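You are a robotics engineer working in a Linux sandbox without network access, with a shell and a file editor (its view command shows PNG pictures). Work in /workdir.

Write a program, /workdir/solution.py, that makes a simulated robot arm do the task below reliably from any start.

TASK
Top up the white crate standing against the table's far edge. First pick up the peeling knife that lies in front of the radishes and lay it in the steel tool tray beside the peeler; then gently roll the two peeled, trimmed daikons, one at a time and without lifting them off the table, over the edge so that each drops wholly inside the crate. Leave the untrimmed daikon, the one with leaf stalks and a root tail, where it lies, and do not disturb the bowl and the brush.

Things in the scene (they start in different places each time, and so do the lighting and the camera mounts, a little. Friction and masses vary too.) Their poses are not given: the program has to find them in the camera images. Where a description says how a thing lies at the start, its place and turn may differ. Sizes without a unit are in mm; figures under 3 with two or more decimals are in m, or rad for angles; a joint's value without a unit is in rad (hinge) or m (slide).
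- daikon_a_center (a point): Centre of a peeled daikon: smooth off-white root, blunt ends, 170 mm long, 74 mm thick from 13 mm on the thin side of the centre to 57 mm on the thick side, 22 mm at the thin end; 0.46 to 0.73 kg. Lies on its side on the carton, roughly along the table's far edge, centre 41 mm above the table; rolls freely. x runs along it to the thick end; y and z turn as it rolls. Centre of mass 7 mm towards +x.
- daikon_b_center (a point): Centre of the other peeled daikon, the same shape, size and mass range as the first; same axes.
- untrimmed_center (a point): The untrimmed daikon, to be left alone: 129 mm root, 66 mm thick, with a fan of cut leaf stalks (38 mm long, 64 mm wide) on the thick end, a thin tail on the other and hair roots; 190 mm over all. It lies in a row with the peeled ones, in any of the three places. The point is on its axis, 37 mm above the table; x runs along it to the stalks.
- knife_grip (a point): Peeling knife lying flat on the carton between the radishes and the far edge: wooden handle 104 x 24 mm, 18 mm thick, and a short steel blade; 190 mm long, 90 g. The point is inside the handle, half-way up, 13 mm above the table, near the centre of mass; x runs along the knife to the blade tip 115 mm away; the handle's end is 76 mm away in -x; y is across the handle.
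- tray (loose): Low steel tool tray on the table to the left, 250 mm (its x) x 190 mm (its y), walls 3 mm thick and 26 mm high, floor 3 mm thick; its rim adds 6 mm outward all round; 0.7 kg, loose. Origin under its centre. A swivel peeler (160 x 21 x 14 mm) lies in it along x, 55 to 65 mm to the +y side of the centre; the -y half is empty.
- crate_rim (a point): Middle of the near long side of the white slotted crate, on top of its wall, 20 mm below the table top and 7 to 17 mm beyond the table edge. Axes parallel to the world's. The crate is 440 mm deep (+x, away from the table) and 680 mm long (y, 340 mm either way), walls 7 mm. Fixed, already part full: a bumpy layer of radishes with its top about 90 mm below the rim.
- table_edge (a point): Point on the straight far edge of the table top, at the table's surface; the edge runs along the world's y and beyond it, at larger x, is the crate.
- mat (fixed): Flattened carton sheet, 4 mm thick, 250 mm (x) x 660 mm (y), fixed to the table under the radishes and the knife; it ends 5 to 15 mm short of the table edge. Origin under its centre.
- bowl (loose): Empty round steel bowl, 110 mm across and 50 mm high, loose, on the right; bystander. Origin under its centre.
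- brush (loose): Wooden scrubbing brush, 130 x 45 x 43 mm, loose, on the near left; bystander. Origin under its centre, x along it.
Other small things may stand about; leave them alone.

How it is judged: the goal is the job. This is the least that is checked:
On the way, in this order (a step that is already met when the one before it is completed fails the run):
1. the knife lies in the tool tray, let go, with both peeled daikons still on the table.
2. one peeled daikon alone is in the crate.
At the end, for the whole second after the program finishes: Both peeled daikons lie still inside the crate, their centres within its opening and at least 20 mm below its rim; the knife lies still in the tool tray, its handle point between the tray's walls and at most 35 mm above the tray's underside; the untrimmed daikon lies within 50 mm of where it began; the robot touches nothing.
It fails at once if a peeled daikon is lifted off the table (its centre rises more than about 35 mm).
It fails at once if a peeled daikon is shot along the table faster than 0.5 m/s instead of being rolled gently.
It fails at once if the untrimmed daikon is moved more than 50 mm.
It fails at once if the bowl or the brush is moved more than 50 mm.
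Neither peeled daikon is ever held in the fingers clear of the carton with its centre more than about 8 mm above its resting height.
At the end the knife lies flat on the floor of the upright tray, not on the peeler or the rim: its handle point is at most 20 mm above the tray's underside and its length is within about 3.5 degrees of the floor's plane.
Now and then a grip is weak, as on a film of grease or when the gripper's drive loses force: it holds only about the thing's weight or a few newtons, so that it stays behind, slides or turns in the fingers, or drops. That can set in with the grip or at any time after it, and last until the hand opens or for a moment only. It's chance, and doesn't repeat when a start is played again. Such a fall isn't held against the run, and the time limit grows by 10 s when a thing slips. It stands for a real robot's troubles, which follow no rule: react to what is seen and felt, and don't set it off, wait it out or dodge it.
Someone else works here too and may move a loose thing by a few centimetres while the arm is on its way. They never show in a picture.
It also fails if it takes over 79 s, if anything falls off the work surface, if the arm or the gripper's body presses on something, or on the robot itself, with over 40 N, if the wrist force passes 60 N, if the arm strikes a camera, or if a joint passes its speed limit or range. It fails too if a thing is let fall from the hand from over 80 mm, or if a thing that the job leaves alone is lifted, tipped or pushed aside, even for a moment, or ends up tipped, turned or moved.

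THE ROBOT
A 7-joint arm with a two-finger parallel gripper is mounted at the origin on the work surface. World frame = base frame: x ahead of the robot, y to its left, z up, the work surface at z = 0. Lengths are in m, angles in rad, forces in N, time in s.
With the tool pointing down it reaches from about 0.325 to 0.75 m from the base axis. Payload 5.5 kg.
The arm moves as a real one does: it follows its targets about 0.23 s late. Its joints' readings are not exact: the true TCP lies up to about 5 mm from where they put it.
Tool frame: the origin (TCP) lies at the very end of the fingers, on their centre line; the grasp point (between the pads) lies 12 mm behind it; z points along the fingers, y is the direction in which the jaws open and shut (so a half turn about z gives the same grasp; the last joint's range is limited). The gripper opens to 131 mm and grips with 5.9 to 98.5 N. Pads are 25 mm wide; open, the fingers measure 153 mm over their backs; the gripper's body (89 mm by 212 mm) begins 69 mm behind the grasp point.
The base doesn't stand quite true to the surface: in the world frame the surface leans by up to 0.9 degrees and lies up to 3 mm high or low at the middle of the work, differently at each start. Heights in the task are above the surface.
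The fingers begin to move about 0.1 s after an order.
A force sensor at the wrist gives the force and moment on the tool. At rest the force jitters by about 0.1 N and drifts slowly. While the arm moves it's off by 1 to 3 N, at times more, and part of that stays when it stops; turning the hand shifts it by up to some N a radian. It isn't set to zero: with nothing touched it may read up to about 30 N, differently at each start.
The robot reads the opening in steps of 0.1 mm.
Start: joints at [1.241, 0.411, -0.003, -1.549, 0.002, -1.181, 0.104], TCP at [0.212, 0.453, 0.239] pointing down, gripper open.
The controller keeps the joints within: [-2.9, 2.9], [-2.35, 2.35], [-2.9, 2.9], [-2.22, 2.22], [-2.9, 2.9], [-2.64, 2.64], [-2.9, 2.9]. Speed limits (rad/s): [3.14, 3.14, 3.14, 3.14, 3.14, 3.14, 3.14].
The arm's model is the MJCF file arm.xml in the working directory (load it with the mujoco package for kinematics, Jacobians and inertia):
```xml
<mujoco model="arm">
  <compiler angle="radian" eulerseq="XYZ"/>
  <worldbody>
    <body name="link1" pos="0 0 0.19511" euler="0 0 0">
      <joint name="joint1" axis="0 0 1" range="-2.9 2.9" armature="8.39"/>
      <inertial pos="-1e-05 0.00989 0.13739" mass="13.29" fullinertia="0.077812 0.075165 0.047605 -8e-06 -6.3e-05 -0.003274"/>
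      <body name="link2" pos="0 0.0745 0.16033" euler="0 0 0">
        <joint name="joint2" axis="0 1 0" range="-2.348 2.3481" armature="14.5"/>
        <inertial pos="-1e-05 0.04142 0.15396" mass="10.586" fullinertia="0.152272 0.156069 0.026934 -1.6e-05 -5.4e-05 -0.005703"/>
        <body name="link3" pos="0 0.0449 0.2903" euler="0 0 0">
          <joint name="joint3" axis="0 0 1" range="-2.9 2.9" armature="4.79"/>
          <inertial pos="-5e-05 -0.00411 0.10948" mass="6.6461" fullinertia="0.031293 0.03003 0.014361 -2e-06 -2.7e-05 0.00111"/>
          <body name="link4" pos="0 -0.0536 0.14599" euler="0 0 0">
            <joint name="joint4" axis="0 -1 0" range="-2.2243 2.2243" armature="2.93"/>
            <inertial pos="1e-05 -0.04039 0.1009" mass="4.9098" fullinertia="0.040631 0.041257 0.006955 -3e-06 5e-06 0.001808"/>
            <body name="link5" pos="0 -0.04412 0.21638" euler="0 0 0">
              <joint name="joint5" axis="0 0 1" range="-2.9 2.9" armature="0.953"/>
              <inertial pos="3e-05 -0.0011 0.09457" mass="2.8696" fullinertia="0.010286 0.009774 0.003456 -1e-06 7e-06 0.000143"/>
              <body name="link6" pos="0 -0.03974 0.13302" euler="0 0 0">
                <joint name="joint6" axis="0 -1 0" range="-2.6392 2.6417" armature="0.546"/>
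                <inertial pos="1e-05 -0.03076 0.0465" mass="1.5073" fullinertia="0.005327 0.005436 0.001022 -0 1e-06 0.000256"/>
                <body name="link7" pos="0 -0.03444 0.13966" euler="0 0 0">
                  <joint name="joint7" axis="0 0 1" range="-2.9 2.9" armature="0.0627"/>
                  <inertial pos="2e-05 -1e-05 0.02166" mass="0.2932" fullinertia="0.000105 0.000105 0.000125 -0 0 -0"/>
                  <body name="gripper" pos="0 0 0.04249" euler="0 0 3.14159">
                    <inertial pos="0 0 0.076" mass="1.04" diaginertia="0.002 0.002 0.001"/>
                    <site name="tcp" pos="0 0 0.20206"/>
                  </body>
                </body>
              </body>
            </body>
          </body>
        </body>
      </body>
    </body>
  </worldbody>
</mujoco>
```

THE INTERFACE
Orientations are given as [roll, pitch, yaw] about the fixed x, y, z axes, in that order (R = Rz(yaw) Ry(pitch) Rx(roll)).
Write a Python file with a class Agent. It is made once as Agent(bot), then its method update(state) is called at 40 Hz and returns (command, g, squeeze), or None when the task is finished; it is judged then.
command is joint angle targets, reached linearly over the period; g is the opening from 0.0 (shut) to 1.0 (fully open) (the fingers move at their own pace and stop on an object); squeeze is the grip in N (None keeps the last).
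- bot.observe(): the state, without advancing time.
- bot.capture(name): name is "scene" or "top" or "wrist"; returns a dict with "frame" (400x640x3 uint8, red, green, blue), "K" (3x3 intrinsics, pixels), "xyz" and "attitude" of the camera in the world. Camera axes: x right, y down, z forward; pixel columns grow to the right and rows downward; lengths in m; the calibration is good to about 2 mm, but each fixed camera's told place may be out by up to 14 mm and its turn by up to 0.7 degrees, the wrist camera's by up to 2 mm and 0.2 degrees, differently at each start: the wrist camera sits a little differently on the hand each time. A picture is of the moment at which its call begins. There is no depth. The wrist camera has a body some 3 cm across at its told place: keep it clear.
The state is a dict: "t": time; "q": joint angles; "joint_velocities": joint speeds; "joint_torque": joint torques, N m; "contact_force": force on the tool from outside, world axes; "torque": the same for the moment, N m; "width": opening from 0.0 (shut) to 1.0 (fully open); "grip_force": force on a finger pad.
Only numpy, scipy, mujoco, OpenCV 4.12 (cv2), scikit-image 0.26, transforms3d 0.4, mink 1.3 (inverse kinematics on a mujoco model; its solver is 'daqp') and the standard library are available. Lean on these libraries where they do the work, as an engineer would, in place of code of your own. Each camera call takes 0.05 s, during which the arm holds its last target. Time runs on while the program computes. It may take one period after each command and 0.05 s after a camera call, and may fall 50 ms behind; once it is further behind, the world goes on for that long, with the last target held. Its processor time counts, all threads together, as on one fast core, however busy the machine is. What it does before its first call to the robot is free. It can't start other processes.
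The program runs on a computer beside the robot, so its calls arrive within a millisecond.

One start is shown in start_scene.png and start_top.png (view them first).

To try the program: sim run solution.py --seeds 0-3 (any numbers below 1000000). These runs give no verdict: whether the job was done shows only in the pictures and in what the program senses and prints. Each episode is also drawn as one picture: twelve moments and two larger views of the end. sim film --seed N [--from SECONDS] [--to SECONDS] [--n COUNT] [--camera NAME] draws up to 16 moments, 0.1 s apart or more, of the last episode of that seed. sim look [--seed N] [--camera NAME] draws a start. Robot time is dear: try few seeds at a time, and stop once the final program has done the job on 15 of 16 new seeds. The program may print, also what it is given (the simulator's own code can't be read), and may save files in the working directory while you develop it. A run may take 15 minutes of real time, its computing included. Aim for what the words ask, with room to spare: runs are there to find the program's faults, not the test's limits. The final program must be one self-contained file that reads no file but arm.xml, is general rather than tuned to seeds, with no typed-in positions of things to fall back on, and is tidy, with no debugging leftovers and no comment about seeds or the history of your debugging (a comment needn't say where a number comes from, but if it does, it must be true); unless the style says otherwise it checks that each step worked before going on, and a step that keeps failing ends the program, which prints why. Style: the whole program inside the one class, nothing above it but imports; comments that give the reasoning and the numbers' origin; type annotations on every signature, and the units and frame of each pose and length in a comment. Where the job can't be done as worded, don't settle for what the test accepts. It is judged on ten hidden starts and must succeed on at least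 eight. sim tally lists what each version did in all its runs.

View /workdir/start_scene.png

View /workdir/start_top.png

```bash
cd /workdir; ls -la; sim --help; nproc; python -V
```

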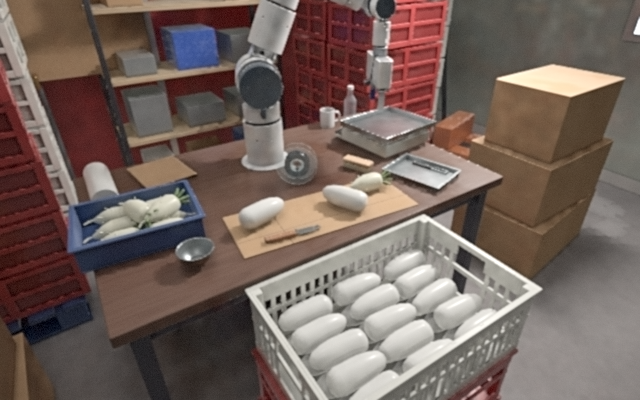

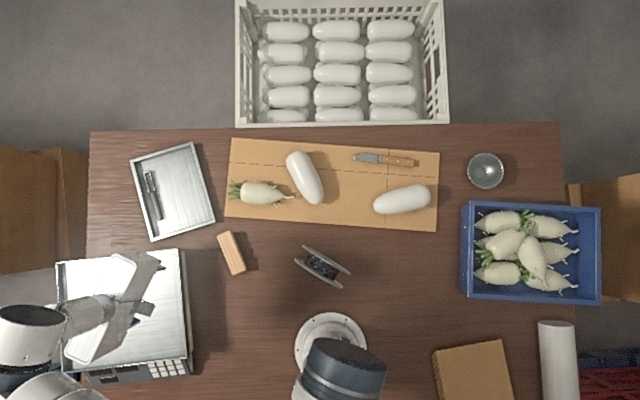

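```text
total 756
drwxr-xr-x  3 agent agent   4096 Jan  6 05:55 .
drwxr-xr-x 23 root  root    4096 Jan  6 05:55 ..
-rw-r--r--  1 agent agent   2440 Jan  1  1970 arm.xml
drwxr-xr-x  2 agent agent   4096 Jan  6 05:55 pics
-rw-r--r--  1 agent agent 382336 Jan  1  1970 start_scene.png
-rw-r--r--  1 agent agent 371503 Jan  1  1970 start_top.png
usage: sim [-h] {run,look,film,tally} ...

positional arguments:
  {run,look,film,tally}

options:
  -h, --help            show this help message and exit
4
Python 3.13.15
```

```bash
cd /workdir; for c in run look film tally; do sim $c --help; done; for s in 0 1 2 3 4 5 6 7 8 9 10 11; do sim look --seed $s --camera top; done; sim look --seed 0 --camera wrist; ls pics
```

```text
usage: sim run [-h] [--seeds SEEDS] [--film] program

positional arguments:
  program

options:
  -h, --help     show this help message and exit
  --seeds SEEDS
  --film
usage: sim look [-h] [--seed SEED] [--camera CAMERA]

options:
  -h, --help       show this help message and exit
  --seed SEED
  --camera CAMERA
usage: sim film [-h] [--seed SEED] [--from START] [--to STOP] [--n N]
                [--camera CAMERA]

options:
  -h, --help       show this help message and exit
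  --seed SEED
  --from START
  --to STOP
  --n N
  --camera CAMERA
usage: sim tally [-h] [program]

positional arguments:
  program

options:
  -h, --help  show this help message and exit
picture: /workdir/pics/look_1.png
picture: /workdir/pics/look_2.png
picture: /workdir/pics/look_3.png
picture: /workdir/pics/look_4.png
picture: /workdir/pics/look_5.png
picture: /workdir/pics/look_6.png
picture: /workdir/pics/look_7.png
picture: /workdir/pics/look_8.png
picture: /workdir/pics/look_9.png
picture: /workdir/pics/look_10.png
picture: /workdir/pics/look_11.png
picture: /workdir/pics/look_12.png
picture: /workdir/pics/look_13.png
look_1.png
look_10.png
look_11.png
look_12.png
look_13.png
look_2.png
look_3.png
look_4.png
look_5.png
look_6.png
look_7.png
look_8.png
look_9.png
```

```bash
cd /workdir; python -c "
import cv2,numpy as np
ims=[cv2.imread(f'pics/look_{i}.png') for i in range(1,13)]
print(ims[0].shape)
ims=[i[:400,:640] for i in ims]
cv2.imwrite('m.png',np.vstack([np.hstack(ims[i*3:i*3+3]) for i in range(4)]))"
```

View /workdir/m.png

View /workdir/pics/look_13.png

```text
(400, 640, 3)
```

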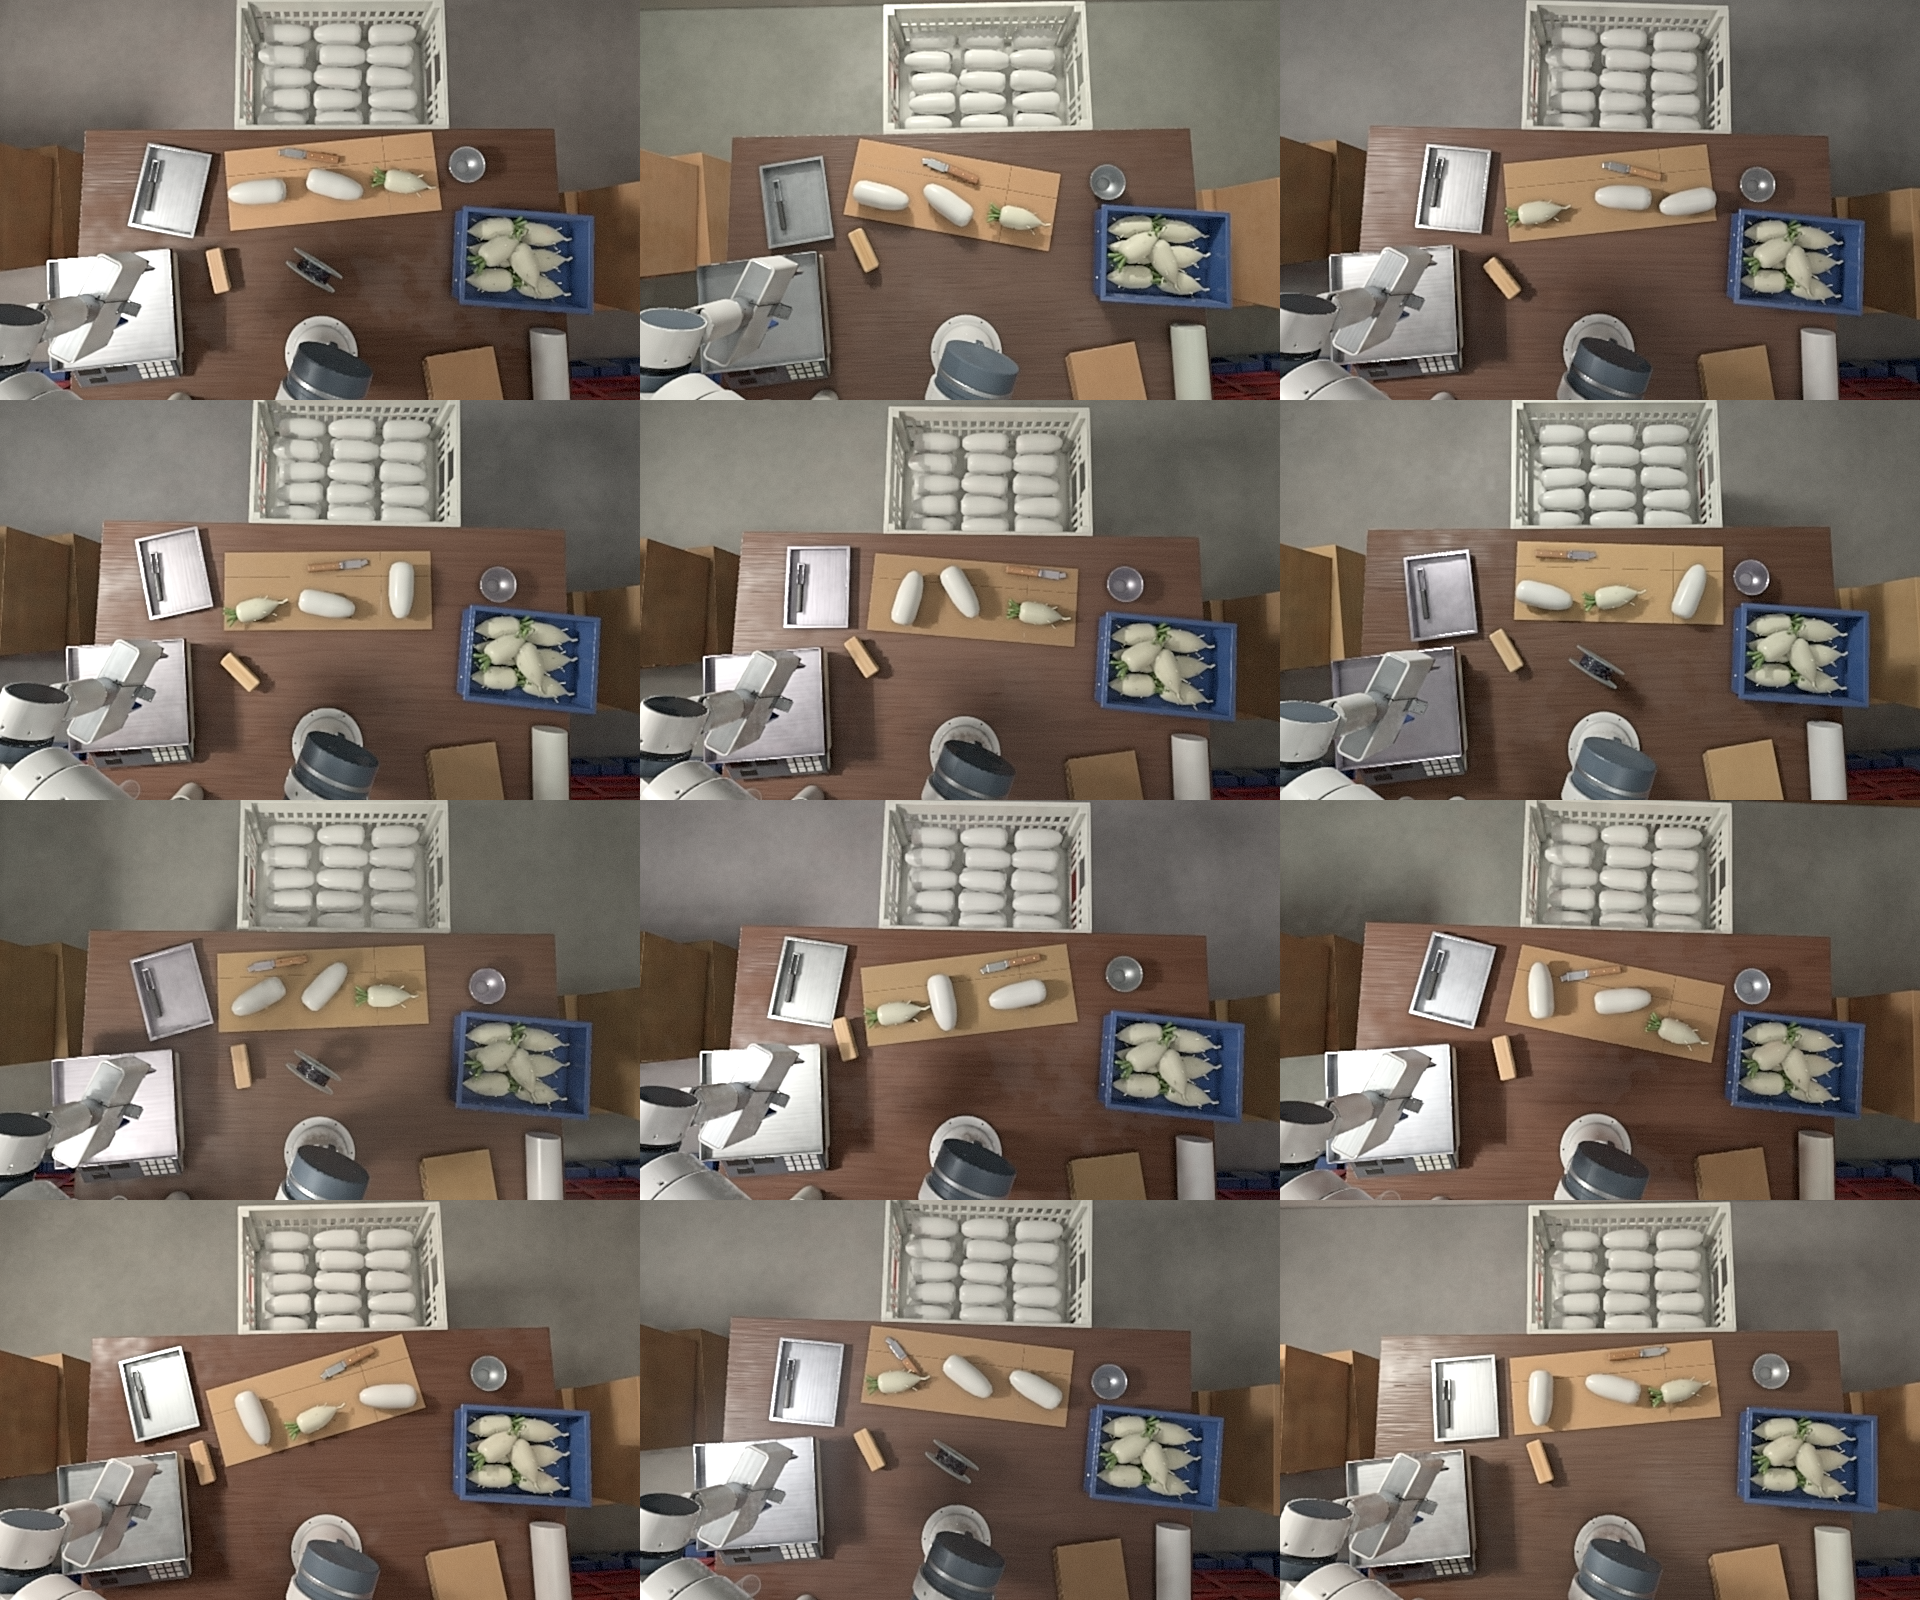

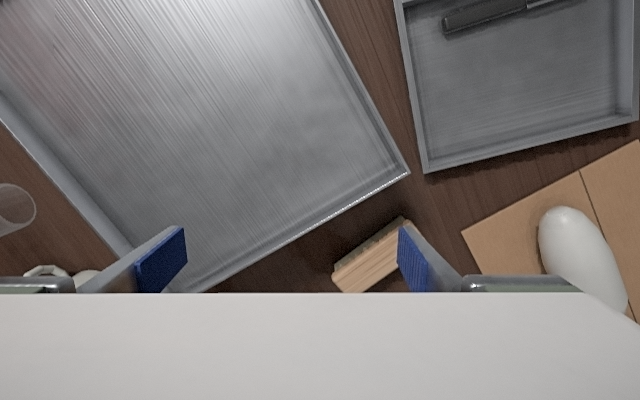

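```bash
cd /workdir; mkdir -p dev; cat > dev/probe0.py <<'E'
import numpy as np, mujoco, pickle
from scipy.spatial.transform import Rotation as Ro
np.set_printoptions(precision=4,suppress=True)
class Agent:
    def __init__(s,bot):
        s.bot=bot
        m=mujoco.MjModel.from_xml_path('arm.xml');d=mujoco.MjData(m)
        st=bot.observe();print(st)
        d.qpos[:]=st['q'];mujoco.mj_forward(m,d)
        p=d.site_xpos[0];R=d.site_xmat[0].reshape(3,3);print(p,R)
        for n in('top','scene','wrist'):
            c=bot.capture(n);print(n,{k:v for k,v in c.items() if k!='frame'})
        Rc=Ro.from_euler('xyz',c['attitude']).as_matrix()
        print(R.T@(np.array(c['xyz'])-p),R.T@Rc)
    def update(s,st): return None
E
sim run dev/probe0.py --seeds 7
```

```text
seed 7: ran (1.45 s)
  peaks (forces smoothed over 0.04 s; joint_speed as a share of its limit): {'wrist_N': 0.13, 'joint_speed': 0.0}
  printed:
    {'t': 0.0, 'q': array([ 1.2406,  0.4115, -0.0021, -1.5558,  0.0027, -1.181 ,  0.1039]), 'joint_velocities': array([ 0.0001, -0.0004,  0.0014, -0.0005,  0.0007,  0.0004, -0.0008]), 'joint_torque': array([  0.2636, -84.6854,  -4.9881,  21.8214,  -1.8713,  -0.1058,
             0.0071]), 'contact_force': array([  4.2842, -14.333 ,   1.5944]), 'torque': array([-0.3188, -0.0874,  0.0122]), 'grip_force': 0.0, 'width': 0.9998093058733791}
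    [0.2099 0.4501 0.2361] [[ 0.4233  0.906  -0.0038]
     [ 0.906  -0.4233 -0.0058]
     [-0.0069 -0.001  -1.    ]]
    top {'K': array([[378.2462,   0.    , 322.1078],
           [  0.    , 378.2462, 198.1194],
           [  0.    ,   0.    ,   1.    ]]), 'xyz': array([ 0.3223, -0.0152,  1.1858]), 'attitude': array([-3.0199,  0.0252, -1.5372])}
    scene {'K': array([[398.586 ,   0.    , 322.9378],
           [  0.    , 398.586 , 197.307 ],
           [  0.    ,   0.    ,   1.    ]]), 'xyz': array([ 1.4844, -0.6786,  0.7414]), 'attitude': array([-2.0851,  0.0112,  0.9763])}
    wrist {'K': array([[314.8517,   0.    , 322.5853],
           [  0.    , 314.8517, 196.0165],
           [  0.    ,   0.    ,   1.    ]]), 'xyz': array([0.2616, 0.5143, 0.4172]), 'attitude': array([ 2.8713,  0.0002, -0.4371])}
    [ 0.0788  0.0195 -0.1816] [[-0.     -0.9655 -0.2604]
     [ 1.     -0.0002  0.0007]
     [-0.0008 -0.2604  0.9655]]
1 run
```

```bash
cd /workdir; cat > dev/base.py <<'E'
import numpy as np, mujoco, mink, pickle, time, os
from scipy.spatial.transform import Rotation
np.set_printoptions(precision=4,suppress=True,linewidth=200)
class Base:
    def __init__(s,bot):
        s.bot=bot
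        s.m=mujoco.MjModel.from_xml_path('arm.xml');s.d=mujoco.MjData(s.m)
        s.cfg=mink.Configuration(s.m)
        s.task=mink.FrameTask('tcp','site',1.0,0.5,lm_damping=1e-3)
        s.post=mink.PostureTask(s.m,cost=[0,0,0.02,0,0,0,0]); s.post.set_target(np.zeros(7))
        s.lim=[mink.ConfigurationLimit(s.m)]
        s.st=bot.observe(); s.q=np.array(s.st['q']); s.cfg.update(s.q)
        s.pose=s.fk(s.q); s.g=1.;s.sq=20.;s.log=[];s.pics=[]
        s.gen=s.run()
    def fk(s,q):
        s.d.qpos[:]=q;mujoco.mj_kinematics(s.m,s.d);R=s.d.site_xmat[0].reshape(3,3)
        return np.r_[s.d.site_xpos[0],np.arctan2(R[1,0],R[0,0])]
    def cmd(s,p):
        R=Rotation.from_euler('xyz',[np.pi,0,p[3]]).as_matrix()
        s.task.set_target(mink.SE3.from_rotation_and_translation(mink.SO3.from_matrix(R),p[:3]))
        for _ in range(2):
            s.cfg.integrate_inplace(mink.solve_ik(s.cfg,[s.task,s.post],1.,'daqp',damping=1e-6,limits=s.lim),1.)
        s.q=s.cfg.q.copy();s.pose=np.array(p)
    def move(s,p,T):
        a=s.pose.copy();n=int(T*40)
        for i in range(1,n+1):
            u=i/n;s.cmd(a+(np.array(p)-a)*u**3*(10-15*u+6*u*u));yield
    def wait(s,T):
        for i in range(int(T*40)):yield
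    def snap(s,*names):
        for n in names:
            c=s.bot.capture(n);c['name']=n;c['tcp']=s.fk(s.st['q']);c['q']=s.st['q'];s.pics.append(c)
    def update(s,st):
        s.st=st
        s.log.append(np.r_[st['t'],s.pose,s.fk(st['q']),st['contact_force'],st['width'],st['grip_force']])
        try: next(s.gen)
        except StopIteration:
            pickle.dump((s.pics,np.array(s.log)),open('dev/d_%d.pkl'%time.time_ns(),'wb'));return None
        return s.q,s.g,s.sq
E
cat dev/base.py > dev/probe1.py; cat >> dev/probe1.py <<'E'
class Agent(Base):
    def run(s):
        s.snap('top','scene')
        yield from s.move([.40,.42,.25,.5],1.2); yield from s.wait(.5); s.snap('wrist')
        yield from s.move([.48,0,.28,0],1.6); yield from s.wait(.5); s.snap('wrist','top')
        yield from s.move([.52,0.15,.16,0],1.); yield from s.wait(.5); s.snap('wrist')
        yield from s.move([.52,-.15,.16,0],1.2); yield from s.wait(.5); s.snap('wrist')
        s.g=.3
        yield from s.move([.58,-.05,.14,1.57],1.6); yield from s.wait(.5); s.snap('wrist','scene')
E
sim run dev/probe1.py --seeds 7,9,10 || true; ls dev
```

```text
seed 7: ran (10.85 s)
  peaks (forces smoothed over 0.04 s; joint_speed as a share of its limit): {'wrist_N': 1.86, 'joint_speed': 0.48}
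seed 9: ran (10.85 s)
  peaks (forces smoothed over 0.04 s; joint_speed as a share of its limit): {'wrist_N': 1.82, 'joint_speed': 0.48}
seed 10: ran (10.85 s)
  peaks (forces smoothed over 0.04 s; joint_speed as a share of its limit): {'wrist_N': 1.82, 'joint_speed': 0.48}
seed 7 drawn, picture: /workdir/pics/film_4_7.png
seed 9 drawn, picture: /workdir/pics/film_4_9.png
seed 10 drawn, picture: /workdir/pics/film_4_10.png
3 run
base.py
d_1799215145757618981.pkl
d_1799215146451217225.pkl
d_1799215147487089324.pkl
probe0.py
probe1.py
```

```bash
cd /workdir; python -c "
import cv2,numpy as np,glob,pickle
np.set_printoptions(precision=4,suppress=True,linewidth=200)
for k,f in enumerate(sorted(glob.glob('dev/d_*.pkl'))):
    P,L=pickle.load(open(f,'rb'))
    ims=[p['frame'][...,::-1] for p in P]
    for p in P: print(p['name'],p['xyz'],p['attitude'],p['tcp'],p['K'][0])
    cv2.imwrite(f'm{k}.png',np.vstack([np.hstack(ims[i*3:i*3+3]) for i in range(3)]))
print(L[::8])
"
```

View /workdir/m0.png

View /workdir/m1.png

View /workdir/m2.png

```text
top [ 0.3223 -0.0152  1.1858] [-3.0199  0.0252 -1.5372] [0.2099 0.4501 0.2361 1.1337] [378.2462   0.     322.1078]
scene [ 1.4844 -0.6786  0.7414] [-2.0851  0.0112  0.9763] [0.2099 0.4501 0.2361 1.1337] [398.586    0.     322.9378]
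wrist [0.4775 0.4414 0.4317] [ 2.8783 -0.0003 -1.0684] [0.3991 0.4205 0.2501 0.5022] [314.8517   0.     322.5853]
wrist [ 0.5586 -0.0186  0.4618] [ 2.8786 -0.0012 -1.5695] [0.4798 0.0006 0.2802 0.0012] [314.8517   0.     322.5853]
top [ 0.3223 -0.0152  1.1858] [-3.0199  0.0252 -1.5372] [0.4798 0.0006 0.2802 0.0012] [378.2462   0.     322.1078]
wrist [0.5988 0.1306 0.342 ] [ 2.8782 -0.0001 -1.5696] [0.52   0.1501 0.1605 0.0011] [314.8517   0.     322.5853]
wrist [ 0.5988 -0.1684  0.3418] [ 2.8784 -0.0018 -1.5698] [ 0.52   -0.1493  0.1602  0.0009] [314.8517   0.     322.5853]
wrist [0.5995 0.028  0.3216] [ 2.8778 -0.0007 -0.0033] [ 0.5798 -0.0508  0.1401  1.5673] [314.8517   0.     322.5853]
scene [ 1.4844 -0.6786  0.7414] [-2.0851  0.0112  0.9763] [ 0.5798 -0.0508  0.1401  1.5673] [398.586    0.     322.9378]
top [0.3676 0.0205 1.2082] [-3.0449 -0.0085 -1.601 ] [0.2109 0.4533 0.2382 1.1339] [378.2462   0.     322.1078]
scene [ 1.5077 -0.6436  0.7463] [-2.0778 -0.0012  1.0012] [0.2109 0.4533 0.2382 1.1339] [398.586    0.     322.9378]
wrist [0.4775 0.4415 0.4317] [ 2.8783 -0.0002 -1.0683] [0.399  0.4206 0.2502 0.5023] [314.8517   0.     322.5853]
wrist [ 0.5586 -0.0186  0.4618] [ 2.8786 -0.001  -1.5697] [0.4798 0.0007 0.2802 0.001 ] [314.8517   0.     322.5853]
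top [0.3676 0.0205 1.2082] [-3.0449 -0.0085 -1.601 ] [0.4798 0.0007 0.2802 0.001 ] [378.2462   0.     322.1078]
wrist [0.5988 0.1307 0.342 ] [ 2.8781  0.0002 -1.5696] [0.5199 0.1502 0.1605 0.0011] [314.8517   0.     322.5853]
wrist [ 0.5988 -0.1684  0.3418] [ 2.8784 -0.0016 -1.5699] [ 0.52   -0.1492  0.1602  0.0008] [314.8517   0.     322.5853]
wrist [0.5995 0.028  0.3216] [ 2.8775 -0.0007 -0.0031] [ 0.5798 -0.0509  0.1401  1.5676] [314.8517   0.     322.5853]
scene [ 1.5077 -0.6436  0.7463] [-2.0778 -0.0012  1.0012] [ 0.5798 -0.0509  0.1401  1.5676] [398.586    0.     322.9378]
top [ 0.3898 -0.0111  1.2135] [-3.0968  0.0039 -1.5484] [0.2108 0.4533 0.2382 1.1339] [378.2462   0.     322.1078]
scene [ 1.5083 -0.6512  0.7543] [-2.1011 -0.0075  0.9891] [0.2108 0.4533 0.2382 1.1339] [398.586    0.     322.9378]
wrist [0.4775 0.4415 0.4317] [ 2.8783 -0.0002 -1.0684] [0.3991 0.4206 0.2502 0.5023] [314.8517   0.     322.5853]
wrist [ 0.5586 -0.0186  0.4618] [ 2.8786 -0.001  -1.5697] [0.4798 0.0007 0.2802 0.001 ] [314.8517   0.     322.5853]
top [ 0.3898 -0.0111  1.2135] [-3.0968  0.0039 -1.5484] [0.4798 0.0007 0.2802 0.001 ] [378.2462   0.     322.1078]
wrist [0.5988 0.1307 0.342 ] [ 2.8781  0.0002 -1.5696] [0.5199 0.1502 0.1605 0.0011] [314.8517   0.     322.5853]
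wrist [ 0.5988 -0.1684  0.3418] [ 2.8784 -0.0016 -1.5699] [ 0.52   -0.1492  0.1602  0.0008] [314.8517   0.     322.5853]
wrist [0.5995 0.028  0.3216] [ 2.8774 -0.0007 -0.0031] [ 0.5798 -0.0509  0.1401  1.5676] [314.8517   0.     322.5853]
scene [ 1.5083 -0.6512  0.7543] [-2.1011 -0.0075  0.9891] [ 0.5798 -0.0509  0.1401  1.5676] [398.586    0.     322.9378]
[[ 0.      0.2108  0.4533  0.2382  1.1339  0.2108  0.4533  0.2382  1.1339  5.1263 26.5637 15.4803  0.9998  0.    ]
 [ 0.3     0.2176  0.4521  0.2387  1.1114  0.2109  0.4534  0.2385  1.1331  5.0318 26.5993 15.5316  0.9998  0.    ]
 [ 0.5     0.2505  0.4463  0.2407  1.0009  0.2194  0.4531  0.2411  1.1023  4.3544 26.7483 16.1752  0.9998  0.    ]
 [ 0.7     0.3054  0.4367  0.2441  0.817   0.2511  0.4477  0.2433  0.9978  5.1173 26.7702 14.5503  0.9998  0.    ]
 [ 0.9     0.3603  0.427   0.2475  0.633   0.3012  0.4393  0.2463  0.8309  4.8567 27.3364 15.2814  0.9998  0.    ]
 [ 1.1     0.3933  0.4212  0.2496  0.5225  0.3529  0.4297  0.2489  0.6599  6.446  26.6772 14.969   0.9998  0.    ]
 [ 1.3     0.4     0.42    0.25    0.5     0.3866  0.4225  0.2501  0.5482  6.942  26.605  15.9298  0.9998  0.    ]
 [ 1.5     0.4     0.42    0.25    0.5     0.3968  0.4206  0.2502  0.5114  5.522  26.8574 15.6362  0.9998  0.    ]
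 [ 1.7     0.4     0.42    0.25    0.5     0.3986  0.4208  0.2503  0.5038  5.567  26.7901 15.6192  0.9998  0.    ]
 [ 1.95    0.4002  0.4191  0.2501  0.4989  0.3995  0.4204  0.2501  0.5011  5.2592 26.7505 15.6947  0.9998  0.    ]
 [ 2.15    0.4039  0.3995  0.2515  0.4756  0.4008  0.4188  0.2499  0.4975  5.8802 28.404  16.4337  0.9998  0.    ]
 [ 2.35    0.4144  0.3444  0.2554  0.41    0.4041  0.3968  0.2492  0.4713  5.4503 27.656  14.9821  0.9998  0.    ]
 [ 2.55    0.4307  0.2587  0.2615  0.308   0.4155  0.3454  0.2547  0.4102  5.5574 27.7952 16.4409  0.9998  0.    ]
 [ 2.75    0.4493  0.1613  0.2685  0.192   0.433   0.2653  0.2617  0.3148  5.3944 27.2378 13.7447  0.9998  0.    ]
 [ 2.95    0.4656  0.0756  0.2746  0.09    0.4518  0.1725  0.2689  0.2033  5.6771 27.6355 15.3086  0.9998  0.    ]
 [ 3.15    0.4761  0.0205  0.2785  0.0244  0.4684  0.0893  0.2747  0.1017  5.1733 25.3166 15.9872  0.9998  0.    ]
 [ 3.35    0.4798  0.0009  0.2799  0.0011  0.4741  0.0312  0.2773  0.0324  5.5618 25.712  14.7922  0.9998  0.    ]
 [ 3.55    0.48    0.      0.28    0.      0.4783  0.0067  0.2814  0.0048  5.5986 26.3241 15.3944  0.9998  0.    ]
 [ 3.75    0.48    0.      0.28    0.      0.4795  0.0019  0.2806  0.0019  5.7475 26.4173 15.8712  0.9998  0.    ]
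 [ 3.95    0.48    0.      0.28    0.      0.4798  0.0007  0.2802  0.001   6.022  27.0315 15.4727  0.9998  0.    ]
 [ 4.25    0.4823  0.0087  0.273   0.      0.4799  0.0001  0.2799  0.0002  5.4581 27.087  15.5086  0.9998  0.    ]
 [ 4.45    0.4927  0.0476  0.2419  0.      0.4858  0.0095  0.2728 -0.0049  5.3412 25.0499 16.622   0.9998  0.    ]
 [ 4.65    0.5073  0.1024  0.1981  0.      0.4949  0.0465  0.2433 -0.0009  5.2177 24.8785 16.3263  0.9998  0.    ]
 [ 4.85    0.5177  0.1413  0.167   0.      0.5057  0.0955  0.2025  0.003   6.4379 27.2509 15.7565  0.9998  0.    ]
 [ 5.05    0.52    0.15    0.16    0.      0.513   0.1329  0.1712  0.0055  5.5393 27.4987 14.323   0.9998  0.    ]
 [ 5.25    0.52    0.15    0.16    0.      0.5182  0.1466  0.1624  0.0027  5.3922 27.1417 15.2336  0.9998  0.    ]
 [ 5.45    0.52    0.15    0.16    0.      0.5198  0.1496  0.1609  0.001   5.7696 26.988  15.2565  0.9998  0.    ]
 [ 5.7     0.52    0.1485  0.16    0.      0.5199  0.1507  0.1601  0.0014  5.1668 26.9872 15.4679  0.9998  0.    ]
 [ 5.9     0.52    0.1189  0.16    0.      0.521   0.1501  0.1601  0.0057  5.1278 29.0381 15.5467  0.9998  0.    ]
 [ 6.1     0.52    0.046   0.16    0.      0.5203  0.1177  0.1574  0.0055  4.342  27.4057 15.8706  0.9998  0.    ]
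 [ 6.3     0.52   -0.046   0.16    0.      0.5226  0.0508  0.1583  0.0039  5.2933 26.866  14.6202  0.9998  0.    ]
 [ 6.5     0.52   -0.1189  0.16    0.      0.5222 -0.0345  0.1584 -0.0007  4.6512 26.4249 14.9521  0.9998  0.    ]
 [ 6.7     0.52   -0.1485  0.16    0.      0.5219 -0.1059  0.1608 -0.006   6.2989 25.0597 15.7379  0.9998  0.    ]
 [ 6.9     0.52   -0.15    0.16    0.      0.52   -0.1402  0.1603 -0.0057  4.973  25.7998 15.6056  0.9998  0.    ]
 [ 7.1     0.52   -0.15    0.16    0.      0.5201 -0.1474  0.1603 -0.0001  5.2872 26.7908 15.11    0.9998  0.    ]
 [ 7.3     0.52   -0.15    0.16    0.      0.52   -0.1492  0.1602  0.0008  5.3607 26.7392 15.5343  0.9998  0.    ]
 [ 7.55    0.521  -0.1484  0.1597  0.0252  0.5199 -0.1502  0.1601  0.0016  5.2876 26.7575 15.7835  0.8888  0.    ]
 [ 7.75    0.5262 -0.1396  0.1579  0.1625  0.5206 -0.1503  0.1597  0.0345  5.7252 25.9658 15.7292  0.5403  0.    ]
 [ 7.95    0.5365 -0.1225  0.1545  0.4321  0.5256 -0.1426  0.1581  0.1665  4.7582 26.0346 15.7162  0.3077  0.    ]
 [ 8.15    0.55   -0.1     0.15    0.785   0.5353 -0.1267  0.1549  0.4163  5.1248 28.056  15.5707  0.3004  0.    ]
 [ 8.35    0.5635 -0.0775  0.1455  1.1379  0.5482 -0.1055  0.1505  0.7454  4.7116 26.313  15.9734  0.3004  0.    ]
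 [ 8.55    0.5738 -0.0604  0.1421  1.4075  0.5612 -0.0838  0.146   1.0811  5.3274 26.4803 15.1149  0.3004  0.    ]
 [ 8.75    0.579  -0.0516  0.1403  1.5448  0.5714 -0.0665  0.1423  1.3472  4.6943 26.2027 14.8248  0.3004  0.    ]
 [ 8.95    0.58   -0.05    0.14    1.57    0.577  -0.0567  0.1402  1.4979  4.8017 26.4144 14.9791  0.3004  0.    ]
 [ 9.15    0.58   -0.05    0.14    1.57    0.579  -0.0532  0.1398  1.5508  5.0914 26.3331 15.5766  0.3004  0.    ]
 [ 9.35    0.58   -0.05    0.14    1.57    0.5797 -0.0513  0.1401  1.5653  5.1316 26.0642 14.8166  0.3004  0.    ]]
```

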